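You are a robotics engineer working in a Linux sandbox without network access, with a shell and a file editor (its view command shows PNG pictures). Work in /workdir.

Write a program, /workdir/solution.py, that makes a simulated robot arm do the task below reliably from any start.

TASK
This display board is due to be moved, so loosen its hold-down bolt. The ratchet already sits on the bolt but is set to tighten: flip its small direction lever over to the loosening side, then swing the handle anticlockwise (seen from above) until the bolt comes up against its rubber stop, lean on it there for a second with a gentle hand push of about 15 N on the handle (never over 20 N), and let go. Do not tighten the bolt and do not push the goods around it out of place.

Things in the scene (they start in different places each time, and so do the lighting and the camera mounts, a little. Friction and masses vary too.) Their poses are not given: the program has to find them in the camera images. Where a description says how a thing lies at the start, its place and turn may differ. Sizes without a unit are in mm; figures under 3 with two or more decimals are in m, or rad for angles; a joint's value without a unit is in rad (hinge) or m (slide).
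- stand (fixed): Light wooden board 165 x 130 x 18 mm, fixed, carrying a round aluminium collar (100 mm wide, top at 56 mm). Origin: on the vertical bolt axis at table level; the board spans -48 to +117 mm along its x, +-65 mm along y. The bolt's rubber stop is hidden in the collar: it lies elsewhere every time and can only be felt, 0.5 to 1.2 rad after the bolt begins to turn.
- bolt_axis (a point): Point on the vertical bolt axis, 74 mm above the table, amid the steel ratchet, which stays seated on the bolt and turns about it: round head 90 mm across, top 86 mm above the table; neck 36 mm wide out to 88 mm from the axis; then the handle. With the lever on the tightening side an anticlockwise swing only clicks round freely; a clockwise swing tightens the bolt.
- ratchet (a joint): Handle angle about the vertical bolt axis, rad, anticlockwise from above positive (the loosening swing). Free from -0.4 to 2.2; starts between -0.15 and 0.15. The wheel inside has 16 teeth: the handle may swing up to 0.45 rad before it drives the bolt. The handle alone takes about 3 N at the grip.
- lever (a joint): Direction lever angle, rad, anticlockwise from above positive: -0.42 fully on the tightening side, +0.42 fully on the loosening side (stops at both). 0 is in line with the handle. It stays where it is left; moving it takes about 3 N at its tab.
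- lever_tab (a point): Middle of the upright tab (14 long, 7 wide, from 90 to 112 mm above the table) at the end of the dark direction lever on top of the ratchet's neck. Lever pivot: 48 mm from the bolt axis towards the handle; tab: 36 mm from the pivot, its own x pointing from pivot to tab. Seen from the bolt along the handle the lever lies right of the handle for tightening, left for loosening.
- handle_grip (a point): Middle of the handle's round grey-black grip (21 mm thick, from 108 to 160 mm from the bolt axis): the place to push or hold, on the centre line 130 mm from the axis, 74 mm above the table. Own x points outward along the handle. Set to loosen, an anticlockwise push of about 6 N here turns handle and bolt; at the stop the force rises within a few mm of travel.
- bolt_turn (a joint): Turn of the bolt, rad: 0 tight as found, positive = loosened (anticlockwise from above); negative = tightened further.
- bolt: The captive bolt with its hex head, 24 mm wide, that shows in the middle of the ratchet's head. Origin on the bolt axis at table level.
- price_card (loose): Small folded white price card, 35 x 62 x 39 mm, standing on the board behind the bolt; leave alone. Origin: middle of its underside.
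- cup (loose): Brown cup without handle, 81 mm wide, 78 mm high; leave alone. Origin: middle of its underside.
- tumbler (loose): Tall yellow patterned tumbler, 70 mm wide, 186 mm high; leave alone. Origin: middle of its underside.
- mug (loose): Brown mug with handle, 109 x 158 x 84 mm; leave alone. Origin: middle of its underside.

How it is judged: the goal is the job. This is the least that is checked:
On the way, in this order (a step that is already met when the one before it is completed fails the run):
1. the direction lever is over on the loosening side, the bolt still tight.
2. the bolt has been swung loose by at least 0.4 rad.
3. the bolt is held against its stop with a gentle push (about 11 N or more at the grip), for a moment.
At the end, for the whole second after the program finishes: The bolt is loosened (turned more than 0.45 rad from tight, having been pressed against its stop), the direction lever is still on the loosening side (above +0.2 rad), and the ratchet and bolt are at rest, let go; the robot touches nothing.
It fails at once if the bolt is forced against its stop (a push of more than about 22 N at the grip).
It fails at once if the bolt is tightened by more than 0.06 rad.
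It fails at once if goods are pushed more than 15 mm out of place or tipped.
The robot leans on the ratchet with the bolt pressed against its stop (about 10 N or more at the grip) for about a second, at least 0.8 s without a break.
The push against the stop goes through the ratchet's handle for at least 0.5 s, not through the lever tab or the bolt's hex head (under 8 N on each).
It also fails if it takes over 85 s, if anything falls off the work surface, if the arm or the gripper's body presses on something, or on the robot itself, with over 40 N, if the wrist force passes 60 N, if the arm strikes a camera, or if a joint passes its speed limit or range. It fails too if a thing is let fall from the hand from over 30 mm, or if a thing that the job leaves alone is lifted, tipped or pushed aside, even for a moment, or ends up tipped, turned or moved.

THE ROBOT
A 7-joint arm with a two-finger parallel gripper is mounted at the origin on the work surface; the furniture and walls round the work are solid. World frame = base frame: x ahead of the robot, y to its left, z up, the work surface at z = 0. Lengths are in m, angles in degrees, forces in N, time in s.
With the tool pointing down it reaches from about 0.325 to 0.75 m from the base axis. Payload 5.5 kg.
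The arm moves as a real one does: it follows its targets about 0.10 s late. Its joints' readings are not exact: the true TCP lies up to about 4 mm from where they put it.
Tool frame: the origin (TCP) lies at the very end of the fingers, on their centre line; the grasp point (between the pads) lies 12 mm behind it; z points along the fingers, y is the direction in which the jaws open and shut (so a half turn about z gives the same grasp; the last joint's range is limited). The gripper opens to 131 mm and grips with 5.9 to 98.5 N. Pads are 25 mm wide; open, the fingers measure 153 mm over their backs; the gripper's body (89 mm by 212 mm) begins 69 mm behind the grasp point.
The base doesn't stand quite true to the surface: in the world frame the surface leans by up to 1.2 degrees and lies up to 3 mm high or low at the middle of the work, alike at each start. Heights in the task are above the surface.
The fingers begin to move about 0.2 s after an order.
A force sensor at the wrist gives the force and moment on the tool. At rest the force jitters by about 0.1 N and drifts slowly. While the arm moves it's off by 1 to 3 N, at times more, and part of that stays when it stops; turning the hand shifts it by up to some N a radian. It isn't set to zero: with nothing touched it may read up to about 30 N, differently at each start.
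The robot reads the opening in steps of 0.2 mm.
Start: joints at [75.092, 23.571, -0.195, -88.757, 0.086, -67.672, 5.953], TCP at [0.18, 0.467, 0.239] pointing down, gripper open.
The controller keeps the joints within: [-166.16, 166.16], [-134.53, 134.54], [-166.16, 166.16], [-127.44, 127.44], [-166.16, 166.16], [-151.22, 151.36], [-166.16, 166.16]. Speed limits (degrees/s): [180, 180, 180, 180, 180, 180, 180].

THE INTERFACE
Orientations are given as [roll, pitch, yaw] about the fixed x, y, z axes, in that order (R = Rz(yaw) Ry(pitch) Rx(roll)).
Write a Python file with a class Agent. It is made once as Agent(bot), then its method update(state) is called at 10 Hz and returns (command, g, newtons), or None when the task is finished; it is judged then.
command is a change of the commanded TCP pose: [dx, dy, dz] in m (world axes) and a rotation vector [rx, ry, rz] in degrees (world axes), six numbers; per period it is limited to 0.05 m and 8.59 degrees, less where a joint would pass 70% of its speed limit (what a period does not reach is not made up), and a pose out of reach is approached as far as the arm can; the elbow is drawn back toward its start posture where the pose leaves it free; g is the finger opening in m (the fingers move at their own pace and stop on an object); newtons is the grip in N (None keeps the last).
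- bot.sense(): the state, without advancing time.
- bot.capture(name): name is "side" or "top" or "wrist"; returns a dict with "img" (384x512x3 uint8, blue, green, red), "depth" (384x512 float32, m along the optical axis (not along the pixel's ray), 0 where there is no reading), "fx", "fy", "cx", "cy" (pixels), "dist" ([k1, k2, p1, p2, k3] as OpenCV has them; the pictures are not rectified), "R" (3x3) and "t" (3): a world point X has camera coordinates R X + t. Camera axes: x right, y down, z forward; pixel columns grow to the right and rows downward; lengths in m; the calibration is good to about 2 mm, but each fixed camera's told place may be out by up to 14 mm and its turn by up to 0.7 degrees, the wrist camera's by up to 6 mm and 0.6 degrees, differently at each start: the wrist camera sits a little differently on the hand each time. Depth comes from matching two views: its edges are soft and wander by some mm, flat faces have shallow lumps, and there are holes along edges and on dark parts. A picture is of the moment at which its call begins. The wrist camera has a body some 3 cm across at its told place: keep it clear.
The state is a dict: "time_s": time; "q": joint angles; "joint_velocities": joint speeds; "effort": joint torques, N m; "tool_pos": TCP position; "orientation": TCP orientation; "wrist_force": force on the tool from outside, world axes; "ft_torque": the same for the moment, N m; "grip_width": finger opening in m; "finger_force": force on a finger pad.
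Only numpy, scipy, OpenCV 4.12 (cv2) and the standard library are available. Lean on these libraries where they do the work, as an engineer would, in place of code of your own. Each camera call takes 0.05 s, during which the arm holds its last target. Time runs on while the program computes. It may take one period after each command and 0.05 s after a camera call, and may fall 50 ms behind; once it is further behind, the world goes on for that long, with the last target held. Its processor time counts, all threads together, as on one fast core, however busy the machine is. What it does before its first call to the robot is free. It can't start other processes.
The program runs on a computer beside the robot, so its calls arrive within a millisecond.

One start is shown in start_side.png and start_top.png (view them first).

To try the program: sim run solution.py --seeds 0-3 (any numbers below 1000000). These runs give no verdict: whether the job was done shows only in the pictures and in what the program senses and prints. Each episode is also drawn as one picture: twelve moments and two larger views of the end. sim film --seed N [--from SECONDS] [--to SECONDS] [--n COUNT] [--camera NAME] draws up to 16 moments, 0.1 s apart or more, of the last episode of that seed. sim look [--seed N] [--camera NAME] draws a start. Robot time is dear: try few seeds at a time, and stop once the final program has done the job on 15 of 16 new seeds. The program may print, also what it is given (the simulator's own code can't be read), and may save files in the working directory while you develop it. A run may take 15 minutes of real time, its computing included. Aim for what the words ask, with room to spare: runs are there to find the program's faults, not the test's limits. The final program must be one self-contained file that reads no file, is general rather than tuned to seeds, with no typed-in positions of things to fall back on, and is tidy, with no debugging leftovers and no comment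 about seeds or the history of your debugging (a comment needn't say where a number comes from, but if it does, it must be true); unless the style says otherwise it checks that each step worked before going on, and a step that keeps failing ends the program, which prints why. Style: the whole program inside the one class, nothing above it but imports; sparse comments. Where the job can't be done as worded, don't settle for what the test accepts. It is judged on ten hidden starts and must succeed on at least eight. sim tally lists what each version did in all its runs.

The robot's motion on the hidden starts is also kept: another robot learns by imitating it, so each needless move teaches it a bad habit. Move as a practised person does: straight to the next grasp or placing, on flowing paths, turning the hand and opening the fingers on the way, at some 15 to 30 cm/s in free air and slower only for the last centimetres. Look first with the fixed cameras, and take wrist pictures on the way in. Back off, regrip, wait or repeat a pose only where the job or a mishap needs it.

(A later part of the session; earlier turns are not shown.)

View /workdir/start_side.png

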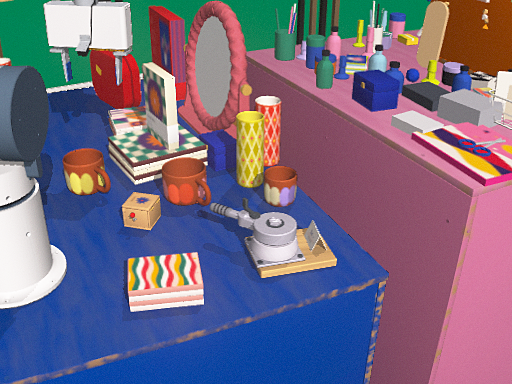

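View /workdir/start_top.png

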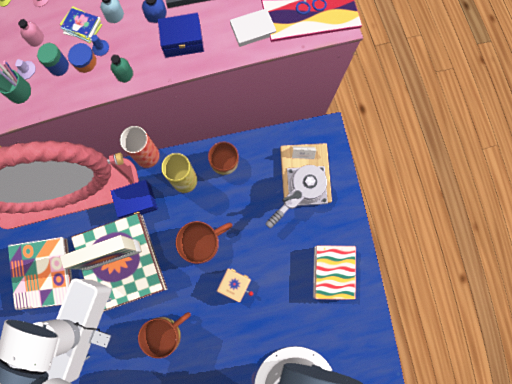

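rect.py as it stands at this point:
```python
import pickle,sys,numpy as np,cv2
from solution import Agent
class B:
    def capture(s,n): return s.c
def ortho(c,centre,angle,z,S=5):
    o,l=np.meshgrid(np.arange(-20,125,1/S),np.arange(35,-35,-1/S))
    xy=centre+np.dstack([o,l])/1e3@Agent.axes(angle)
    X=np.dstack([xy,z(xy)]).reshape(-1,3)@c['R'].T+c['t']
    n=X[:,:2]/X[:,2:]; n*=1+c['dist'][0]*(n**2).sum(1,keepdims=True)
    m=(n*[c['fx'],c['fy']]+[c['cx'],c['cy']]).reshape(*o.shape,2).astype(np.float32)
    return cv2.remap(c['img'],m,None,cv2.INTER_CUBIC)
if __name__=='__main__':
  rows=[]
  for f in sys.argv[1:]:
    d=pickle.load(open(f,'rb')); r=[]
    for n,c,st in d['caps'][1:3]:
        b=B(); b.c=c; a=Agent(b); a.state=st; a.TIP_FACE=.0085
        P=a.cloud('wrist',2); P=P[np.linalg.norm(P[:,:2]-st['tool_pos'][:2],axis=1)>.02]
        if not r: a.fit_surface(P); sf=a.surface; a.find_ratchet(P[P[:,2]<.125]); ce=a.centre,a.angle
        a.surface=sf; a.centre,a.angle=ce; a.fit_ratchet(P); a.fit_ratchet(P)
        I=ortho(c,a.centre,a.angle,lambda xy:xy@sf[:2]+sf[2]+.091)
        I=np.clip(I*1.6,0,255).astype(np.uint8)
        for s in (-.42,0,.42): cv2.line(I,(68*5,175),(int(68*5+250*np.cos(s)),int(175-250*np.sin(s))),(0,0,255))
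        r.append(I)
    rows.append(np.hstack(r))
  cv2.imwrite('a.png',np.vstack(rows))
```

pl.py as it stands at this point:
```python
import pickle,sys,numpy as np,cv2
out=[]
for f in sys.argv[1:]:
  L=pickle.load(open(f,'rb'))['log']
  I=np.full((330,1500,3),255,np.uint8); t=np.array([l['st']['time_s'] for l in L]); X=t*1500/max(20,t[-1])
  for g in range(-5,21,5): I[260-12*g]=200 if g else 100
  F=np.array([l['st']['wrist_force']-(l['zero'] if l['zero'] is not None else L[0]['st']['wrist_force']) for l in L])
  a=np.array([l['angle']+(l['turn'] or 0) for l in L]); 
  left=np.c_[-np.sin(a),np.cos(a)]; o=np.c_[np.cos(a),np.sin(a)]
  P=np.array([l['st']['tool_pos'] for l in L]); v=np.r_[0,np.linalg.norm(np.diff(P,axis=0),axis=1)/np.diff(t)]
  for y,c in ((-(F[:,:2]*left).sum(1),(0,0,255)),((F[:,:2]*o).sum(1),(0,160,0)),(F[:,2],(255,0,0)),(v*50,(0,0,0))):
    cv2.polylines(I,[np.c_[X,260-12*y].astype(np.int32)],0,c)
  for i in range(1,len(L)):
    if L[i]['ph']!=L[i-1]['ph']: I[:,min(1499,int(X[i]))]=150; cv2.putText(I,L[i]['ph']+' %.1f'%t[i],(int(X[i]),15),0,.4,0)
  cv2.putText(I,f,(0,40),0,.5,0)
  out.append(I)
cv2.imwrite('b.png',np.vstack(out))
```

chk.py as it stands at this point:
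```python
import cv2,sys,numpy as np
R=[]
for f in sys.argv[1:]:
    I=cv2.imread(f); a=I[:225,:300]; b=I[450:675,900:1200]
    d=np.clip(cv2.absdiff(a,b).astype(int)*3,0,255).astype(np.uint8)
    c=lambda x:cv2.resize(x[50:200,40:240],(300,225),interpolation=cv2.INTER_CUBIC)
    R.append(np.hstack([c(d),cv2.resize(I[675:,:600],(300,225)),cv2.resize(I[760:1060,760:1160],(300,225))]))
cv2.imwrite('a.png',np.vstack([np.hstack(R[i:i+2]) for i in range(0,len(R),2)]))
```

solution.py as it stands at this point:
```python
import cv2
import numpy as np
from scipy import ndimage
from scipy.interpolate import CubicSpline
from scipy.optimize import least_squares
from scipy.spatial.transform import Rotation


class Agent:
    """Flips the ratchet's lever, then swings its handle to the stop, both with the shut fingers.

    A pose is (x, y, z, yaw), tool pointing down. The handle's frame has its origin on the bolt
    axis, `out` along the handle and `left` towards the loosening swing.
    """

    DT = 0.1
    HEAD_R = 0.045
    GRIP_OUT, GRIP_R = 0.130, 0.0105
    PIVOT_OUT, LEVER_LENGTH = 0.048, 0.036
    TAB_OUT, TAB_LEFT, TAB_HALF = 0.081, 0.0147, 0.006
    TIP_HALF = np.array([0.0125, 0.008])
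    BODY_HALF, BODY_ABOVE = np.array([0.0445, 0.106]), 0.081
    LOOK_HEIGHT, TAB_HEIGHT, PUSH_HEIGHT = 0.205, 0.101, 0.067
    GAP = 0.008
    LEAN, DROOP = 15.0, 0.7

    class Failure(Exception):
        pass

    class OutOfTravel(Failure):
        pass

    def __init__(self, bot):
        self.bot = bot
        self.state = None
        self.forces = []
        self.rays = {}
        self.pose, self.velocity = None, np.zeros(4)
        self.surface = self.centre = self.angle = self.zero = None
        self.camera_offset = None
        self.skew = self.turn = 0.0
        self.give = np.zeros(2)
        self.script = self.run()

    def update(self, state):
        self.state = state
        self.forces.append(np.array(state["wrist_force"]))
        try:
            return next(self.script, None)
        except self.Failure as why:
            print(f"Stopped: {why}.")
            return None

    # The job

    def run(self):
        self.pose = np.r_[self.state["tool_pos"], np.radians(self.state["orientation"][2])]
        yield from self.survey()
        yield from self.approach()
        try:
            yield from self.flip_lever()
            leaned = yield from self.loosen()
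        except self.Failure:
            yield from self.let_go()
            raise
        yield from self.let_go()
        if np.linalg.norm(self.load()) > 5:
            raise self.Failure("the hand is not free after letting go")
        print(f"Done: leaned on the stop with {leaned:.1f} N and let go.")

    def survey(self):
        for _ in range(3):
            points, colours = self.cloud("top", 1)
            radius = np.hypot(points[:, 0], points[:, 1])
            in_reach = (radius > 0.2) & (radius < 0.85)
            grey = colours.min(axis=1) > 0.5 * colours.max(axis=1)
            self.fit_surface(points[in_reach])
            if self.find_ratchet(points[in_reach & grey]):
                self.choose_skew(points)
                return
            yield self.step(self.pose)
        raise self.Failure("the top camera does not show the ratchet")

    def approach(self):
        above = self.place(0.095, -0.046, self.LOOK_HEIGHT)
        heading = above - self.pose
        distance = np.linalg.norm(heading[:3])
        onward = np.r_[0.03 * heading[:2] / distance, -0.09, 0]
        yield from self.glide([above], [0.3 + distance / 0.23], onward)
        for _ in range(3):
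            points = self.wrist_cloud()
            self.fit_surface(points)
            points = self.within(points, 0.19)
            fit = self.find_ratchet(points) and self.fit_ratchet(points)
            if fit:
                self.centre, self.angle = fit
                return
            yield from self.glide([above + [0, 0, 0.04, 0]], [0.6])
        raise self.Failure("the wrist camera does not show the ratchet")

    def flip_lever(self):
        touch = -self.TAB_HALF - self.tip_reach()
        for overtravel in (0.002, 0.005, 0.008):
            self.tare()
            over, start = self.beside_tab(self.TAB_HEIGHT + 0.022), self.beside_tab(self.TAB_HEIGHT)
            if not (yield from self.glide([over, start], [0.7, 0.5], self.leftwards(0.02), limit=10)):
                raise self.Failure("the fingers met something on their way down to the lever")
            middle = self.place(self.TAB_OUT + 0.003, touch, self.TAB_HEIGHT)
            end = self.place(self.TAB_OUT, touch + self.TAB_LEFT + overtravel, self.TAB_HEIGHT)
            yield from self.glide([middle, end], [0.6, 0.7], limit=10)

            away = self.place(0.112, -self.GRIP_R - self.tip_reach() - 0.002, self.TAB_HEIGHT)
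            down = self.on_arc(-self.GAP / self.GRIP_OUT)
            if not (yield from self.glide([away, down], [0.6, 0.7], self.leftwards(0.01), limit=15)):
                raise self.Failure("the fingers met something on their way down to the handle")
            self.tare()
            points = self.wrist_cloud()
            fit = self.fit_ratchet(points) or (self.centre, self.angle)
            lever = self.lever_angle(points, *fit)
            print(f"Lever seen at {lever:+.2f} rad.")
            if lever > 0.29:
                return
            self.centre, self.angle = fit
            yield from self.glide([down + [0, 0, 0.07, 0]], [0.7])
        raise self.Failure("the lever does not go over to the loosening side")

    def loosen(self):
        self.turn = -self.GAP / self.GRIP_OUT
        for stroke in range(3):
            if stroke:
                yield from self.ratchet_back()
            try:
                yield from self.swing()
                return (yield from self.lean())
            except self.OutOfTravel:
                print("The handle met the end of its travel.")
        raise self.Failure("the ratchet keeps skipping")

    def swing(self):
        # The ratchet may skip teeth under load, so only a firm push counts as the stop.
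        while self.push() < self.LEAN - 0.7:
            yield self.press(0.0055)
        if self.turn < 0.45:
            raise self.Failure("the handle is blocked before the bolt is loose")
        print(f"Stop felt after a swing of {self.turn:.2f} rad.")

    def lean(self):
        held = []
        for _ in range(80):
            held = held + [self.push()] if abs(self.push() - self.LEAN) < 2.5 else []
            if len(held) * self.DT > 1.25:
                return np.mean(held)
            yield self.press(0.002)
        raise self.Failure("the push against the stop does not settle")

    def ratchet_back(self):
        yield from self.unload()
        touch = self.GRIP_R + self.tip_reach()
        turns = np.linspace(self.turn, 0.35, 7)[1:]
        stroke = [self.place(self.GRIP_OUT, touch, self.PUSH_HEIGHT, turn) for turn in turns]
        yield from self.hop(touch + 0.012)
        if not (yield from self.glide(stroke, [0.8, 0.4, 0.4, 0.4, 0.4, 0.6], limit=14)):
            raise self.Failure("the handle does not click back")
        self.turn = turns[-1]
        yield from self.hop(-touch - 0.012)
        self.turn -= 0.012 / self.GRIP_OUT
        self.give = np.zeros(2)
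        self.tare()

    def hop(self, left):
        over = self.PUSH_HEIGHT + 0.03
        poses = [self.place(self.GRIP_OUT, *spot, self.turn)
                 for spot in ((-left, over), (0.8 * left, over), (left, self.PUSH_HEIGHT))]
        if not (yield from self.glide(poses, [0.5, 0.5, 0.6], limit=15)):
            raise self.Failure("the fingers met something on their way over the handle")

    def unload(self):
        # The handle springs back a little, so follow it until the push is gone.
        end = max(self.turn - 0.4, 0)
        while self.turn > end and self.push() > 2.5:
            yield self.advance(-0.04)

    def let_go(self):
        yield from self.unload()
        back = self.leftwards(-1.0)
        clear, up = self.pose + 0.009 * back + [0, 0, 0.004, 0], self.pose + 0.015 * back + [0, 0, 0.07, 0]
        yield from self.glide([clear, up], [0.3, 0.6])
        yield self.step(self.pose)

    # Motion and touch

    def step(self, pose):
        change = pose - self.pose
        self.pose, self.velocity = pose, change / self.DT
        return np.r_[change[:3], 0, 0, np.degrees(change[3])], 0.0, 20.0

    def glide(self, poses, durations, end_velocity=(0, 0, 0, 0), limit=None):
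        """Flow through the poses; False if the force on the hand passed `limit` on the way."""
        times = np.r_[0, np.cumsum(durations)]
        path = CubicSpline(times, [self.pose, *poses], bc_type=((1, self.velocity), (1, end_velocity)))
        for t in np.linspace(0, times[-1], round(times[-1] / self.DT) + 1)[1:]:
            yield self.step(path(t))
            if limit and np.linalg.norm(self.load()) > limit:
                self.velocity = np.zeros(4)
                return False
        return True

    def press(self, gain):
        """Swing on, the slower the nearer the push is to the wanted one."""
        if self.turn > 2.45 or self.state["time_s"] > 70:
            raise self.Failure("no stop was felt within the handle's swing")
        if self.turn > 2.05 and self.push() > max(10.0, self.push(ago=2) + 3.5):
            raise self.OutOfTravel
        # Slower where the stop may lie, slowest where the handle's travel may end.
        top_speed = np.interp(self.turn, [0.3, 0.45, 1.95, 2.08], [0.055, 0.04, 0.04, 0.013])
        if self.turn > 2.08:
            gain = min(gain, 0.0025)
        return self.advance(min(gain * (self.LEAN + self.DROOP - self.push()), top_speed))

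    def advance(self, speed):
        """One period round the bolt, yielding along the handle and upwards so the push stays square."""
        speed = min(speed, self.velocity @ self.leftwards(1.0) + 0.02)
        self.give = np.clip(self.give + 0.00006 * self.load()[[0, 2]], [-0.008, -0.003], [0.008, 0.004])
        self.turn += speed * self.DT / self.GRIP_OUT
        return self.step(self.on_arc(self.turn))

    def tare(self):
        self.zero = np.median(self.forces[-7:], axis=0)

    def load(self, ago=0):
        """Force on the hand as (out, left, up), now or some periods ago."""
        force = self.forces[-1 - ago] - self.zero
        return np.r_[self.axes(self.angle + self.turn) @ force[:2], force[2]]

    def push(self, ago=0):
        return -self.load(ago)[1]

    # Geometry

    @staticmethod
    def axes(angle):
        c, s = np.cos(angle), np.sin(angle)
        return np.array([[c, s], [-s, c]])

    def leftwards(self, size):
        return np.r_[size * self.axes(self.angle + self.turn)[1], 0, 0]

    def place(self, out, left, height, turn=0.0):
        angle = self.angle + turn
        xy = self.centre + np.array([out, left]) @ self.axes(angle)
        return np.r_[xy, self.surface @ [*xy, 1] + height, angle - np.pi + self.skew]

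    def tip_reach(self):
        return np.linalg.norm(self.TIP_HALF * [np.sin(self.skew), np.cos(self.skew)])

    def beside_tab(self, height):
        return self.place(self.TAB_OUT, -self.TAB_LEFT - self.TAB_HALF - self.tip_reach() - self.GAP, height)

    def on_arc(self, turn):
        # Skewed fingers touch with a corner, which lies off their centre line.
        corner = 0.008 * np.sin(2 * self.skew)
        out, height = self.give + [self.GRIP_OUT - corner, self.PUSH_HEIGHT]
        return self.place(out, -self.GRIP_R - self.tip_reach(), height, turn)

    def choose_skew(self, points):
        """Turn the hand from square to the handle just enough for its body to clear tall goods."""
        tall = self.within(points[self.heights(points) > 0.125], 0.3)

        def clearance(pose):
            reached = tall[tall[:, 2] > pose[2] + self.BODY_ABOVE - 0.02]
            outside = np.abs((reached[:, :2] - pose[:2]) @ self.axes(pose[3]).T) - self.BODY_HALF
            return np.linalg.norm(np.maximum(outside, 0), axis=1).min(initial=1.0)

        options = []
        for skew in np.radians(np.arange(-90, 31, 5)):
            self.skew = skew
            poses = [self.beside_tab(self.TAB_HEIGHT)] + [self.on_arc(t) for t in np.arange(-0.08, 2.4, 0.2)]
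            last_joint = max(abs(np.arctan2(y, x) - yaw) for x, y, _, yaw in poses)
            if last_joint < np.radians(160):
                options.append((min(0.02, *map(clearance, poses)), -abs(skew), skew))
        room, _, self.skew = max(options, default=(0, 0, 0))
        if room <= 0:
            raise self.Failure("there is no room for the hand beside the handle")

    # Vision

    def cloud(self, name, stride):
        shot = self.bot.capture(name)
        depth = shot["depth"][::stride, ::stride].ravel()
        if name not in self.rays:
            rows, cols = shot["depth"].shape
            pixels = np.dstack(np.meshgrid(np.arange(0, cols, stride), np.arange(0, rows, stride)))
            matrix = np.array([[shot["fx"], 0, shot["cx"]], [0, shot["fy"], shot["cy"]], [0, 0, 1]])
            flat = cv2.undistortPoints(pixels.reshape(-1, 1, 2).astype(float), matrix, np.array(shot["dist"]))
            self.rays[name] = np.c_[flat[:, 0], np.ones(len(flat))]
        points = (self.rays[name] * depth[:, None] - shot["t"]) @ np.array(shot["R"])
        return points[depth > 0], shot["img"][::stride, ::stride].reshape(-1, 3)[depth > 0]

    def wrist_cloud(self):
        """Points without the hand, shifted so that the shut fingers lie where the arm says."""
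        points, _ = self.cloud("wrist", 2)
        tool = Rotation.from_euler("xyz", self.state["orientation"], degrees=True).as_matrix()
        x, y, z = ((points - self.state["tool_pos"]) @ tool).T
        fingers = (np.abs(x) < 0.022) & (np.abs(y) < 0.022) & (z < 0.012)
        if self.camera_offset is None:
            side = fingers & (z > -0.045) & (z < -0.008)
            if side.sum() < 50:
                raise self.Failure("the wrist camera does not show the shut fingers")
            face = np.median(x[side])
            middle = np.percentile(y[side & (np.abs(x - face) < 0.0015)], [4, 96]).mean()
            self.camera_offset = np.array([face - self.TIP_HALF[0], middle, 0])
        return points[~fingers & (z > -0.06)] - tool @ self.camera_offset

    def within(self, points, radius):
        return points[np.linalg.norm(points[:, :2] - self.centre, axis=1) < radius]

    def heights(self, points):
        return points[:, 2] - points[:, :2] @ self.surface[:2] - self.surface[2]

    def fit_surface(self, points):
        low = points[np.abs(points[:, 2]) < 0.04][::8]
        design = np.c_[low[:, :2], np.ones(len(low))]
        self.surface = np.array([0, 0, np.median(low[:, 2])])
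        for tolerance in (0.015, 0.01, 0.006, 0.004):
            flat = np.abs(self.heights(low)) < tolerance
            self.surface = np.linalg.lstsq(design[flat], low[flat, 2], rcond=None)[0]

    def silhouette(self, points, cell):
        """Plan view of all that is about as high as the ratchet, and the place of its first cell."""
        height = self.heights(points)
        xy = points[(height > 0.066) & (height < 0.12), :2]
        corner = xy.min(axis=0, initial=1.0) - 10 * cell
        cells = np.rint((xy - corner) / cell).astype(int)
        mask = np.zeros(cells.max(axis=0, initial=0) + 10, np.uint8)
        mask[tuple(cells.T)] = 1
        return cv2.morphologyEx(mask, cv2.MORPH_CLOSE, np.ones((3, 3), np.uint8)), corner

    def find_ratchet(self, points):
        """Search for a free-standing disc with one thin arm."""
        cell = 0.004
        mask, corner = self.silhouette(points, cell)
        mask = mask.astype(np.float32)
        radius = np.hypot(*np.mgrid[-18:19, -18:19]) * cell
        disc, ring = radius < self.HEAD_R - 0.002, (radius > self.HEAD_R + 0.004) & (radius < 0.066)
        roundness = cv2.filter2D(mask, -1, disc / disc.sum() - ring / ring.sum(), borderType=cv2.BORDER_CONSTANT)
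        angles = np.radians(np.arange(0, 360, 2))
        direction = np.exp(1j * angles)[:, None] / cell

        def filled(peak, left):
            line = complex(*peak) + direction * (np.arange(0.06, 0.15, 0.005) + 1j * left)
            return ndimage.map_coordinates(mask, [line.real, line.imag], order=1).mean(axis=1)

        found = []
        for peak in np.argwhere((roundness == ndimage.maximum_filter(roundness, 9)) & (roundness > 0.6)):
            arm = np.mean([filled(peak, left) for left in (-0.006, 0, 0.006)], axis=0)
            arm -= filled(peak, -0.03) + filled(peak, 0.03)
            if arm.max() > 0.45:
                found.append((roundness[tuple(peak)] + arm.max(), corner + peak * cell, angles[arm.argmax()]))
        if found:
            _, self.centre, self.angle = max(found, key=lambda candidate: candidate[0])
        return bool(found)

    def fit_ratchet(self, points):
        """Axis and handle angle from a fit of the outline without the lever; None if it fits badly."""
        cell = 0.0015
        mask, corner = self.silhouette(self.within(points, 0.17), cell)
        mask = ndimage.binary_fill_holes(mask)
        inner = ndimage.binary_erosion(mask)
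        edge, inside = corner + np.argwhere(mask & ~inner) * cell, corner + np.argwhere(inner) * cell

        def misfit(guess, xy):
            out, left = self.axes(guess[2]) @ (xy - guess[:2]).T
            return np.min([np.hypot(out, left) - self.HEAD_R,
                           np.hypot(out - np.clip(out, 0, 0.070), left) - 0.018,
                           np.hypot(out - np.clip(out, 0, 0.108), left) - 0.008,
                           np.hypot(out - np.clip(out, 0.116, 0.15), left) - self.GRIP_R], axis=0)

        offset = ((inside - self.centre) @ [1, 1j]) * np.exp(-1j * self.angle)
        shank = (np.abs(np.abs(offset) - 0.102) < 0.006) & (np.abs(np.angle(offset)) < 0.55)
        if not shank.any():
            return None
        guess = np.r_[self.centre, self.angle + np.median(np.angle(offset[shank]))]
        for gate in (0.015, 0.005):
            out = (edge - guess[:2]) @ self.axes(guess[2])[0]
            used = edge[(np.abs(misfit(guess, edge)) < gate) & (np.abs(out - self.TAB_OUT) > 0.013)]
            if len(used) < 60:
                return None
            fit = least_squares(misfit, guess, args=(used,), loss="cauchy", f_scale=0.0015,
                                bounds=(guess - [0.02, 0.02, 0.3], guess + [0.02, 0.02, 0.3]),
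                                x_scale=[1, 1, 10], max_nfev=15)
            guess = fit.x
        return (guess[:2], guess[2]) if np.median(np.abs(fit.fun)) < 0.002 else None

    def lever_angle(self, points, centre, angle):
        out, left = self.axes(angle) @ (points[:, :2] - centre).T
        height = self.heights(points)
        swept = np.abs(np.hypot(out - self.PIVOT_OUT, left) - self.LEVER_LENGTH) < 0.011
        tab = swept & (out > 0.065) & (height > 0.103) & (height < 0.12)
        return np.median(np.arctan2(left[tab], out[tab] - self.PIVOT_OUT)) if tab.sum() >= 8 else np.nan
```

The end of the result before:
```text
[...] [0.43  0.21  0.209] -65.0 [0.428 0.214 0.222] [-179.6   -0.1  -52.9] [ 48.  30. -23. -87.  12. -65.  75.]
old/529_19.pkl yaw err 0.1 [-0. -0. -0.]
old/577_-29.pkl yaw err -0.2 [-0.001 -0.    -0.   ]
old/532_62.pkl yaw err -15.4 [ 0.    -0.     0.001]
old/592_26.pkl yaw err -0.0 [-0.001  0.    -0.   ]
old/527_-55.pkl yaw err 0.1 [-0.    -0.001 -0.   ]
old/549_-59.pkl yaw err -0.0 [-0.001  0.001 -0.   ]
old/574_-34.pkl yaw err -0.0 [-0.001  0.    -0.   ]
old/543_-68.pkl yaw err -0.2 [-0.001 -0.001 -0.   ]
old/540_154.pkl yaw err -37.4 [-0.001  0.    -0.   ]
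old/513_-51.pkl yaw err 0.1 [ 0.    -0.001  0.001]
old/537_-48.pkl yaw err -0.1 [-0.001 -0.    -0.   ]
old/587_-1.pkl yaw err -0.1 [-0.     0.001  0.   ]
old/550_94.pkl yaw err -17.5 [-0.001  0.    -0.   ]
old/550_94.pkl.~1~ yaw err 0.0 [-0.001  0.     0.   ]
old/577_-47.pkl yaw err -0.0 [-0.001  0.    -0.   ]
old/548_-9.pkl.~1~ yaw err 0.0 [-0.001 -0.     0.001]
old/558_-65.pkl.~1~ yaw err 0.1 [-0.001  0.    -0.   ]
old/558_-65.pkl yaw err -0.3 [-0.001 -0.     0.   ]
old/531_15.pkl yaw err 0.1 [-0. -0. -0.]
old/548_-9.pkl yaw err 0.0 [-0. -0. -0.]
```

```bash
cd /workdir; ls pics/*510*; cp $(ls -tr pics/film_*_510.png | head -1) b.png; python3 - <<'E'
import pickle,glob,numpy as np,cv2
from rect import *
d=pickle.load(open(glob.glob('r/*')[0],'rb')); l=d['log'][-1]; sf=l['surface']
cv2.imwrite('a.png',ortho(d['caps'][1][1],l['centre'],l['angle'],lambda xy:xy@sf[:2]+sf[2]+.088))
E
```

View /workdir/b.png

View /workdir/a.png

```text
pics/film_96_510.png
pics/film_97_510.png
```

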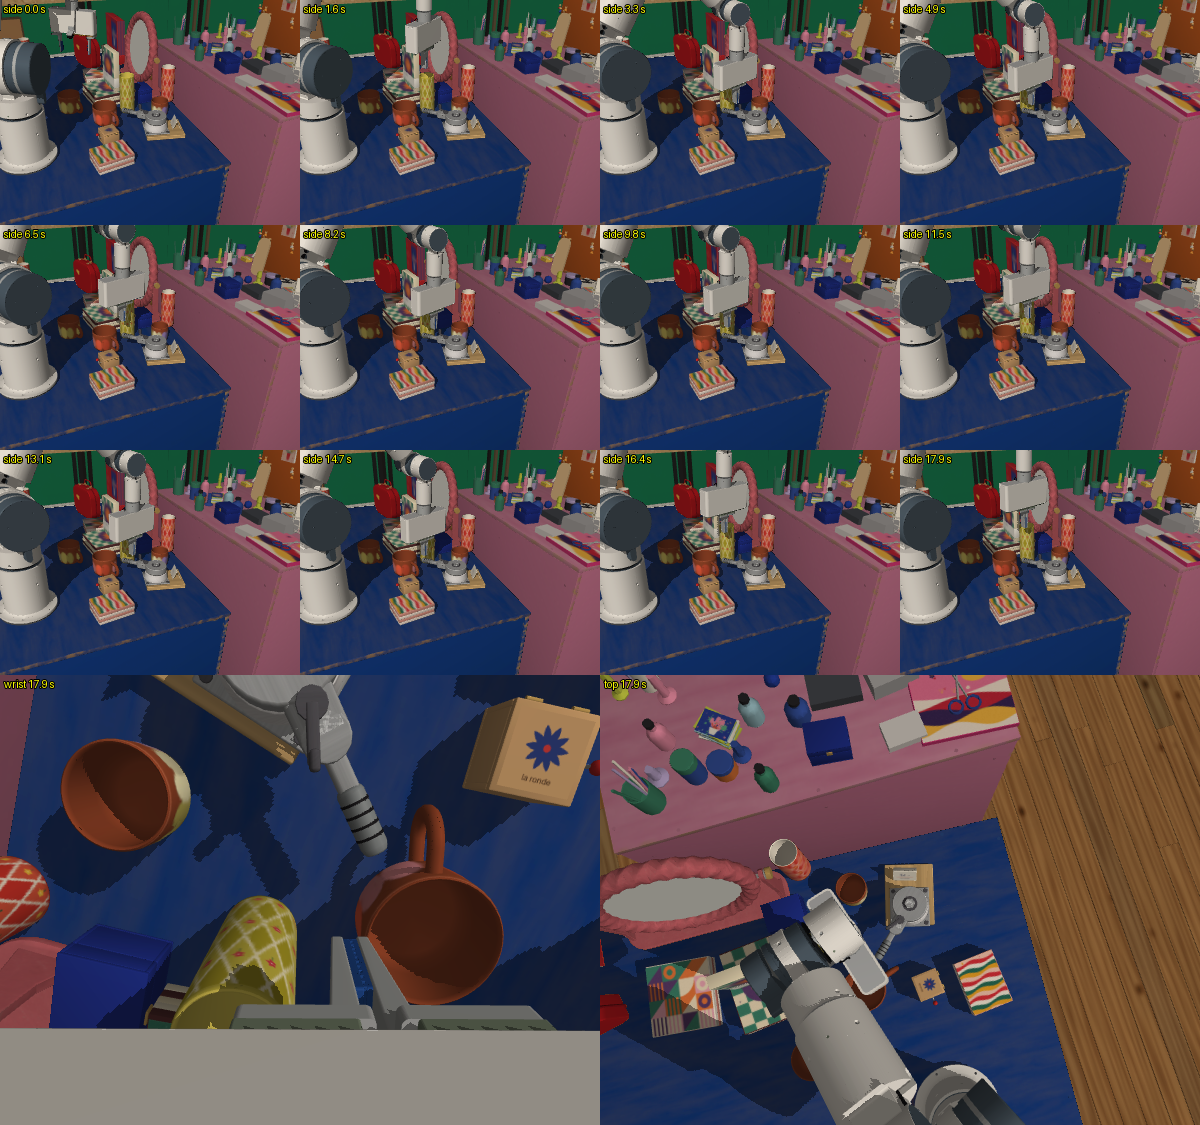

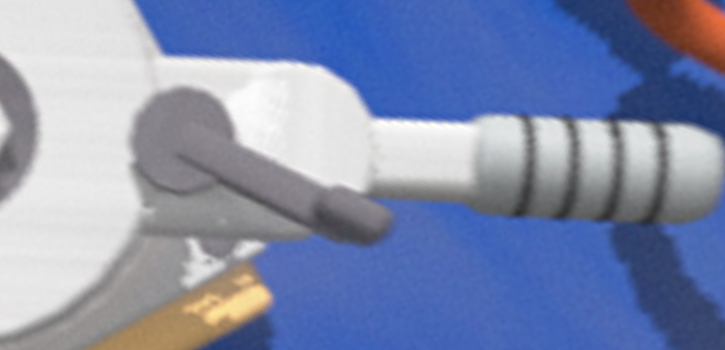

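```bash
cd /workdir; python3 - <<'E'
s=open('solution.py').read()
def rep(a,b):
    global s
    assert s.count(a)==1,a
    s=s.replace(a,b)
rep("""            self.fit_surface(points[in_reach])
            if self.find_ratchet(points[in_reach & grey]):""","""            self.fit_surface(points[in_reach])
            if self.find_ratchet(points[in_reach & (grey | (self.heights(points) < self.LOW))]):""")
rep("    GAP = 0.008\n","    LOW, HIGH = 0.066, 0.12\n    GAP = 0.008\n")
rep("    DT = 0.1\n","    DT, MAX_YAW_STEP = 0.1, np.radians(8.5)\n")
rep("self.place(0.095, -0.046, self.LOOK_HEIGHT)","self.place(0.085, -0.05, self.LOOK_HEIGHT)")
rep("""        yield from self.glide([above], [0.3 + distance / 0.23], onward)
""","""        duration = max(0.3 + distance / 0.23, 1.5 * self.DT * abs(heading[3]) / self.MAX_YAW_STEP)
        yield from self.glide([above], [duration], onward)
""")
rep("""            if fit:
                self.centre, self.angle = fit
                return
            yield from self.glide([above + [0, 0, 0.04, 0]], [0.6])
""","""            if fit and abs(self.lever_angle(points, *fit)) < 0.6:
                self.centre, self.angle = fit
                return
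            yield from self.glide([self.place(0.06, -0.06, self.LOOK_HEIGHT + 0.04)], [0.8])
""")
rep("""        self.pose, self.velocity = pose, change / self.DT
""","""        change[3] = np.clip(change[3], -self.MAX_YAW_STEP, self.MAX_YAW_STEP)
        self.pose, self.velocity = self.pose + change, change / self.DT
""")
rep("return np.linalg.norm(self.TIP_HALF * [np.sin(self.skew), np.cos(self.skew)])","return self.TIP_HALF @ np.abs([np.sin(self.skew), np.cos(self.skew)])")
rep("corner = 0.008 * np.sin(2 * self.skew)","corner = np.sign(self.skew) * self.TIP_HALF @ [np.cos(self.skew), -abs(np.sin(self.skew))]")
rep("np.arange(-90, 31, 5)","np.arange(-80, 31, 5)")
i=s.index("    def silhouette("); j=s.index("        angles = np.radians(np.arange(0, 360, 2))")
s=s[:i]+'''    def plan(self, points, cell):
        """Plan views of what is about as high as the ratchet and of what is lower, and their origin."""
        corner = points[:, :2].min(axis=0) - 10 * cell
        cells = np.rint((points[:, :2] - corner) / cell).astype(int)
        height = self.heights(points)
        views = []
        for chosen in ((height > self.LOW) & (height < self.HIGH), height < self.LOW):
            view = np.zeros(cells.max(axis=0) + 10, np.uint8)
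            view[tuple(cells[chosen].T)] = 1
            views.append(cv2.morphologyEx(view, cv2.MORPH_CLOSE, np.ones((3, 3), np.uint8)))
        return *views, corner

    def find_ratchet(self, points):
        """Search for a free-standing disc with one thin arm; what is hidden counts neither way."""
        cell = 0.004
        high, low, corner = self.plan(points, cell)
        evidence = np.where(high, 0.5, -0.5 * low)
        radius = np.hypot(*np.mgrid[-18:19, -18:19]) * cell
        disc, ring = radius < self.HEAD_R - 0.002, (radius > self.HEAD_R + 0.004) & (radius < 0.066)
        roundness = cv2.filter2D(evidence, -1, disc / disc.sum() - ring / ring.sum(), borderType=cv2.BORDER_CONSTANT)
'''+s[j:]
rep("map_coordinates(mask,","map_coordinates(evidence,")
rep("(roundness > 0.6)","(roundness > 0.3)")
rep("            arm -= filled(peak, -0.03) + filled(peak, 0.03)\n            if arm.max() > 0.45:","            arm -= np.maximum(filled(peak, -0.03), filled(peak, 0.03))\n            if arm.max() > 0.4:")
rep("mask, corner = self.silhouette(self.within(points, 0.17), cell)\n        mask = ndimage.binary_fill_holes(mask)","high, _, corner = self.plan(self.within(points, 0.17), cell)\n        mask = ndimage.binary_fill_holes(high)")
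rep("(height < 0.12)\n        return np.median","(height < self.HIGH)\n        return np.median")
open('solution.py','w').write(s)
E
cp r/489_122.pkl old/; cat > off3.py <<'E'
import pickle,glob,numpy as np,time,re
src=open('solution.py').read().replace("        if found:\n","        self.found=sorted([round(float(f[0]),2) for f in found])[::-1]\n        if found:\n"); exec(src)
np.set_printoptions(precision=4,suppress=True)
class B:
    def capture(s,n): return s.c
tops=[pickle.load(open(f,'rb'))['top'] for f in sorted(glob.glob('d/*'))]
D=[(f,pickle.load(open(f,'rb'))) for f in sorted(glob.glob('old/[45]*'))]
for c in tops+[d['caps'][0][1] for f,d in D]:
    b=B(); b.c=c; a=Agent(b); t=time.process_time(); list(a.survey()); print(a.centre.round(2),round(np.degrees(a.angle)),round(np.degrees(a.skew)),a.found[:4],end=' | ')
print()
for f,d in D:
    out=[]; ref=None
    for cut in (0,20,40,60,80):
        b=B(); a=Agent(b); n,c,st=d['caps'][1]; c=dict(c); c['depth']=c['depth'].copy(); c['depth'][:cut]=0
        b.c=c; a.state=st; a.centre=d['log'][0]['centre']; t=time.time()
        P=a.wrist_cloud(); a.fit_surface(P); P=a.within(P,.19); fit=a.find_ratchet(P) and a.fit_ratchet(P); t=time.time()-t
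        if not fit: out.append('none'); continue
        lv=a.lever_angle(P,*fit)
        if ref is None: ref=fit; out.append(f'{fit[0]} {fit[1]:.3f} lv {lv:.2f} {a.found[:2]} {t:.3f}s')
        else: out.append(f'{np.linalg.norm(fit[0]-ref[0])*1e3:.1f}mm/{lv:.2f}')
    print(f,*out)
E
python3 off3.py
```

```text
[ 0.58 -0.03] 152 0 [1.76] | [ 0.53 -0.06] 126 0 [1.63, 0.84, 0.74] | [0.53 0.02] 132 0 [1.67] | [0.58 0.07] 132 -25 [1.71] | [ 0.58 -0.04] 136 0 [1.74] | [0.53 0.05] 112 0 [1.68] | [ 0.58 -0.04] 128 0 [1.73] | [0.58 0.03] 136 0 [1.65] | [0.53 0.03] 118 0 [1.73] | [ 0.51 -0.06] 146 0 [1.72] | [0.5 0. ] 132 0 [1.76] | [ 0.58 -0.05] 116 0 [1.62] | [ 0.56 -0.07] 144 0 [1.65, 1.01] | [0.54 0.15] 168 -60 [1.73] | [ 0.58 -0.03] 128 0 [1.68] | [0.5  0.01] 130 0 [1.71, 0.71] | [ 0.58 -0.09] 140 0 [1.77, 1.07] | [ 0.54 -0.07] 168 0 [1.72] | [0.49 0.07] 120 -30 [1.75] | [0.6  0.03] 122 0 [1.6] | [0.6  0.05] 136 0 [1.7] | [0.55 0.04] 160 0 [1.7] | [ 0.54 -0.05] 164 0 [1.7, 0.75] | [0.55 0.1 ] 150 0 [1.69] | [0.55 0.02] 128 0 [1.69] | [0.59 0.03] 150 0 [1.78] | [0.59 0.03] 134 0 [1.77] | [ 0.59 -0.01] 126 0 [1.78] | [0.53 0.06] 116 -35 [1.66] | [ 0.55 -0.05] 134 0 [1.69] | [0.57 0.06] 136 0 [1.73, 0.8] | [ 0.59 -0.02] 128 0 [1.67, 0.9] | [0.49 0.12] 150 -35 [1.66] | [ 0.51 -0.05] 116 0 [1.75] | [ 0.53 -0.06] 124 0 [1.62] | [0.53 0.02] 140 0 [1.67] | [0.53 0.01] 146 0 [1.7, 0.88] | [0.53 0.06] 118 -35 [1.68] | [ 0.54 -0.05] 164 0 [1.69] | [0.54 0.15] 168 -80 [1.7, 0.8] | [ 0.54 -0.07] 168 0 [1.75] | [ 0.55 -0.01] 130 0 [1.75] | [ 0.55 -0.01] 130 0 [1.75] | [ 0.55 -0.06] 156 0 [1.69, 0.76] | [0.55 0.09] 146 0 [1.68] | [0.55 0.09] 146 0 [1.68] | [ 0.56 -0.07] 144 0 [1.66] | [ 0.56 -0.07] 144 0 [1.66] | [ 0.58 -0.03] 138 0 [1.79, 0.76] | [ 0.58 -0.03] 152 0 [1.66] | [ 0.58 -0.05] 114 0 [1.7] | [ 0.59 -0.  ] 126 0 [1.69] | [0.59 0.03] 132 0 [1.62, 0.81] | 
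old/489_122.pkl [0.5083 0.1021] 2.582 lv -0.44 [1.54] 0.053s 54.9mm/nan 57.1mm/nan none none
old/513_-51.pkl [ 0.5038 -0.0558] 2.014 lv -0.42 [1.77] 0.038s 0.4mm/-0.40 0.3mm/-0.40 1.0mm/-0.43 48.6mm/nan
old/527_-55.pkl [ 0.5222 -0.0473] 2.160 lv -0.40 [1.61] 0.037s 0.1mm/-0.40 0.2mm/-0.40 0.4mm/-0.39 0.1mm/-0.40
old/529_19.pkl [0.5237 0.0335] 2.453 lv -0.42 [1.73] 0.037s 0.2mm/-0.42 0.4mm/-0.42 0.2mm/-0.42 0.3mm/-0.42
old/531_15.pkl [ 0.524  -0.0004] 2.523 lv -0.45 [1.66] 0.045s 0.5mm/-0.44 0.2mm/-0.45 29.3mm/nan none
old/532_62.pkl [0.527  0.0637] 2.051 lv -0.38 [1.73] 0.048s 0.5mm/-0.38 0.4mm/-0.38 43.0mm/nan 63.5mm/nan
old/537_-48.pkl [ 0.5437 -0.0404] 2.834 lv -0.40 [1.67] 0.050s 0.1mm/-0.40 0.2mm/-0.40 30.2mm/nan none
old/540_154.pkl [0.5344 0.1334] 2.928 lv -0.40 [1.66] 0.041s 0.2mm/-0.41 0.6mm/-0.41 17.1mm/-0.64 none
old/543_-68.pkl [ 0.5474 -0.0819] 2.921 lv -0.41 [1.71] 0.038s 0.4mm/-0.41 1.1mm/-0.42 42.1mm/nan none
old/548_-9.pkl [ 0.5339 -0.0149] 2.243 lv -0.42 [1.73] 0.037s 0.6mm/-0.42 0.7mm/-0.42 0.8mm/-0.41 50.5mm/nan
old/548_-9.pkl.~1~ [ 0.5339 -0.0149] 2.243 lv -0.42 [1.73] 0.050s 0.6mm/-0.42 0.7mm/-0.42 0.8mm/-0.41 50.5mm/nan
old/549_-59.pkl [ 0.5522 -0.0723] 2.709 lv -0.41 [1.64] 0.051s 0.2mm/-0.41 0.2mm/-0.41 35.5mm/nan none
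old/550_94.pkl [0.5617 0.0746] 2.577 lv -0.37 [1.69] 0.046s 0.0mm/-0.37 0.2mm/-0.37 61.2mm/nan 61.1mm/nan
old/550_94.pkl.~1~ [0.5617 0.0743] 2.574 lv -0.39 [1.71] 0.054s 0.5mm/-0.39 0.2mm/-0.39 25.7mm/nan none
old/558_-65.pkl [ 0.5492 -0.0645] 2.574 lv -0.38 [1.87, 1.86] 0.052s 0.1mm/-0.38 0.4mm/-0.38 0.4mm/-0.38 0.5mm/-0.39
old/558_-65.pkl.~1~ [ 0.5489 -0.0641] 2.568 lv -0.43 [1.74] 0.040s 0.1mm/-0.44 0.3mm/-0.44 0.3mm/-0.42 0.4mm/-0.42
old/574_-34.pkl [ 0.5739 -0.0265] 2.396 lv -0.42 [1.7] 0.038s 0.2mm/-0.43 0.6mm/-0.42 0.4mm/-0.42 52.5mm/nan
old/577_-29.pkl [ 0.5671 -0.0338] 2.684 lv -0.37 [1.8] 0.039s 0.0mm/-0.37 0.5mm/-0.38 0.2mm/-0.38 0.5mm/-0.36
old/577_-47.pkl [ 0.5789 -0.0336] 2.014 lv -0.39 [1.72] 0.042s 0.2mm/-0.40 0.1mm/-0.39 0.5mm/-0.40 0.3mm/-0.40
old/587_-1.pkl [ 0.5971 -0.0088] 2.200 lv -0.40 [1.7] 0.040s 0.7mm/-0.39 0.9mm/-0.39 20.7mm/nan none
old/592_26.pkl [0.5898 0.0254] 2.294 lv -0.37 [1.56] 0.040s 0.4mm/-0.38 1.1mm/-0.38 0.8mm/-0.38 none
```

```bash
cd /workdir; sed -i 's/self.place(0.085, -0.05, self.LOOK_HEIGHT)/self.place(0.072, -0.055, self.LOOK_HEIGHT)/; s/self.place(0.06, -0.06, self.LOOK_HEIGHT + 0.04)/self.place(0.05, -0.06, self.LOOK_HEIGHT + 0.04)/' solution.py; rm r/*; cat solution.py dbg.txt > dev.py; for s in 510 006 112 117; do sim run dev.py --seeds $((10#$s)) > o$s.txt & done; wait; cat o???.txt | grep -v "printed\|1 run" | cut -c1-200; rm o???.txt; python3 pl.py r/*; python3 - <<'E'
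import pickle,glob,numpy as np
for f in sorted(glob.glob('r/*')):
    L=pickle.load(open(f,'rb'))['log']; H=[l for l in L if l['ph']=='loosen'][-6:]; E=L[-2:]
    F=np.mean([l['st']['wrist_force'] for l in H],0)-np.mean([l['st']['wrist_force'] for l in E],0)
    M=np.mean([l['st']['ft_torque'] for l in H],0)-np.mean([l['st']['ft_torque'] for l in E],0)
    r=H[-1]['st']['tool_pos'][:2]-H[-1]['centre']
    print(f,'eq %.1f'%(-(r[0]*F[1]-r[1]*F[0]+M[2])/.13),'yaw err %.1f'%((np.degrees(L[-1]['pose'][3])-L[-1]['st']['orientation'][2]+180)%360-180),'q7',min(l['st']['q'][6] for l in L).round(),max(l['st']['q'][6] for l in L).round())
E
python3 chk.py $(ls -t pics/film_*.png | head -4)
```

View /workdir/b.png

View /workdir/a.png

```text
seed 6: ran (19.45 s)
  peaks (forces smoothed over 0.04 s; joint_speed as a share of its limit): {'wrist_N': 15.35, 'joint_speed': 0.28}
    0.00 approach cpu 0.174 c [0.5301 0.0623] a 2.059 skew -35 off None lever None
      refit [-1.1 -2.4] -0.006
    2.95 flip_lever cpu 0.060 c [0.5271 0.0635] a 2.054 skew -35 off [-0.9  1.4  0. ] lever -0.37
      refit [1.1 1.2] 0.005
    Lever seen at +0.42 rad.
    6.80 loosen cpu 0.035 c [0.5271 0.0635] a 2.054 skew -35 off [-0.9  1.4  0. ] lever 0.417
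    Stop felt after a swing of 2.16 rad.
    Done: leaned on the stop with 14.8 N and let go.
    r/530_62.pkl
seed 6 drawn, picture: /workdir/pics/film_99_6.png
seed 112: ran (17.93 s, 0.08 s of it while the program computed)
  peaks (forces smoothed over 0.04 s; joint_speed as a share of its limit): {'wrist_N': 15.45, 'joint_speed': 0.31}
    0.00 approach cpu 0.262 c [0.5395 0.1549] a 2.932 skew -80 off None lever None
      refit [-3.9 -0.2] -0.001
    2.93 flip_lever cpu 0.061 c [0.5337 0.1344] a 2.932 skew -80 off [0.3 2.5 0. ] lever -0.385
      refit [-0.4  3. ] 0.019
    Lever seen at +0.45 rad.
    6.78 loosen cpu 0.038 c [0.5337 0.1344] a 2.932 skew -80 off [0.3 2.5 0. ] lever 0.447
    Stop felt after a swing of 2.07 rad.
    Done: leaned on the stop with 14.5 N and let go.
    r/539_154.pkl
seed 112 drawn, picture: /workdir/pics/film_98_112.png
seed 117: ran (19.51 s, 0.06 s of it while the program computed)
  peaks (forces smoothed over 0.04 s; joint_speed as a share of its limit): {'wrist_N': 15.34, 'joint_speed': 0.28}
    0.00 approach cpu 0.239 c [0.4852 0.0748] a 2.094 skew -30 off None lever None
      refit [ 3.  -1.9] 0.005
    2.91 flip_lever cpu 0.071 c [0.4862 0.0627] a 2.099 skew -30 off [ 1.6 -0.3  0. ] lever -0.375
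      refit [1.1 2.2] 0.02
    Lever seen at +0.41 rad.
    6.76 loosen cpu 0.036 c [0.4862 0.0627] a 2.099 skew -30 off [ 1.6 -0.3  0. ] lever 0.408
    Stop felt after a swing of 2.17 rad.
    Done: leaned on the stop with 14.6 N and let go.
    r/485_74.pkl
seed 117 drawn, picture: /workdir/pics/film_101_117.png
seed 510: ran (28.65 s)
  peaks (forces smoothed over 0.04 s; joint_speed as a share of its limit): {'wrist_N': 16.73, 'joint_speed': 0.27}
    0.00 approach cpu 0.161 c [0.4943 0.1227] a 2.618 skew -35 off None lever None
      refit [ 3.1 -3.6] 0.002
    2.45 flip_lever cpu 0.077 c [0.5075 0.1021] a 2.585 skew -35 off [0.4 2.7 0. ] lever -0.464
      refit [2.2 3.3] 0.056
    Lever seen at +0.40 rad.
    6.30 loosen cpu 0.040 c [0.5075 0.1021] a 2.585 skew -35 off [0.4 2.7 0. ] lever 0.4
    The handle met the end of its travel.
    Stop felt after a swing of 1.51 rad.
    Done: leaned on the stop with 15.2 N and let go.
    r/494_122.pkl
seed 510 drawn, picture: /workdir/pics/film_100_510.png
r/485_74.pkl eq 15.4 yaw err 0.0 q7 -39.0 117.0
r/494_122.pkl eq 15.8 yaw err 0.1 q7 -49.0 96.0
r/530_62.pkl eq 14.9 yaw err 0.0 q7 -27.0 124.0
r/539_154.pkl eq 14.4 yaw err -0.1 q7 -17.0 119.0
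```

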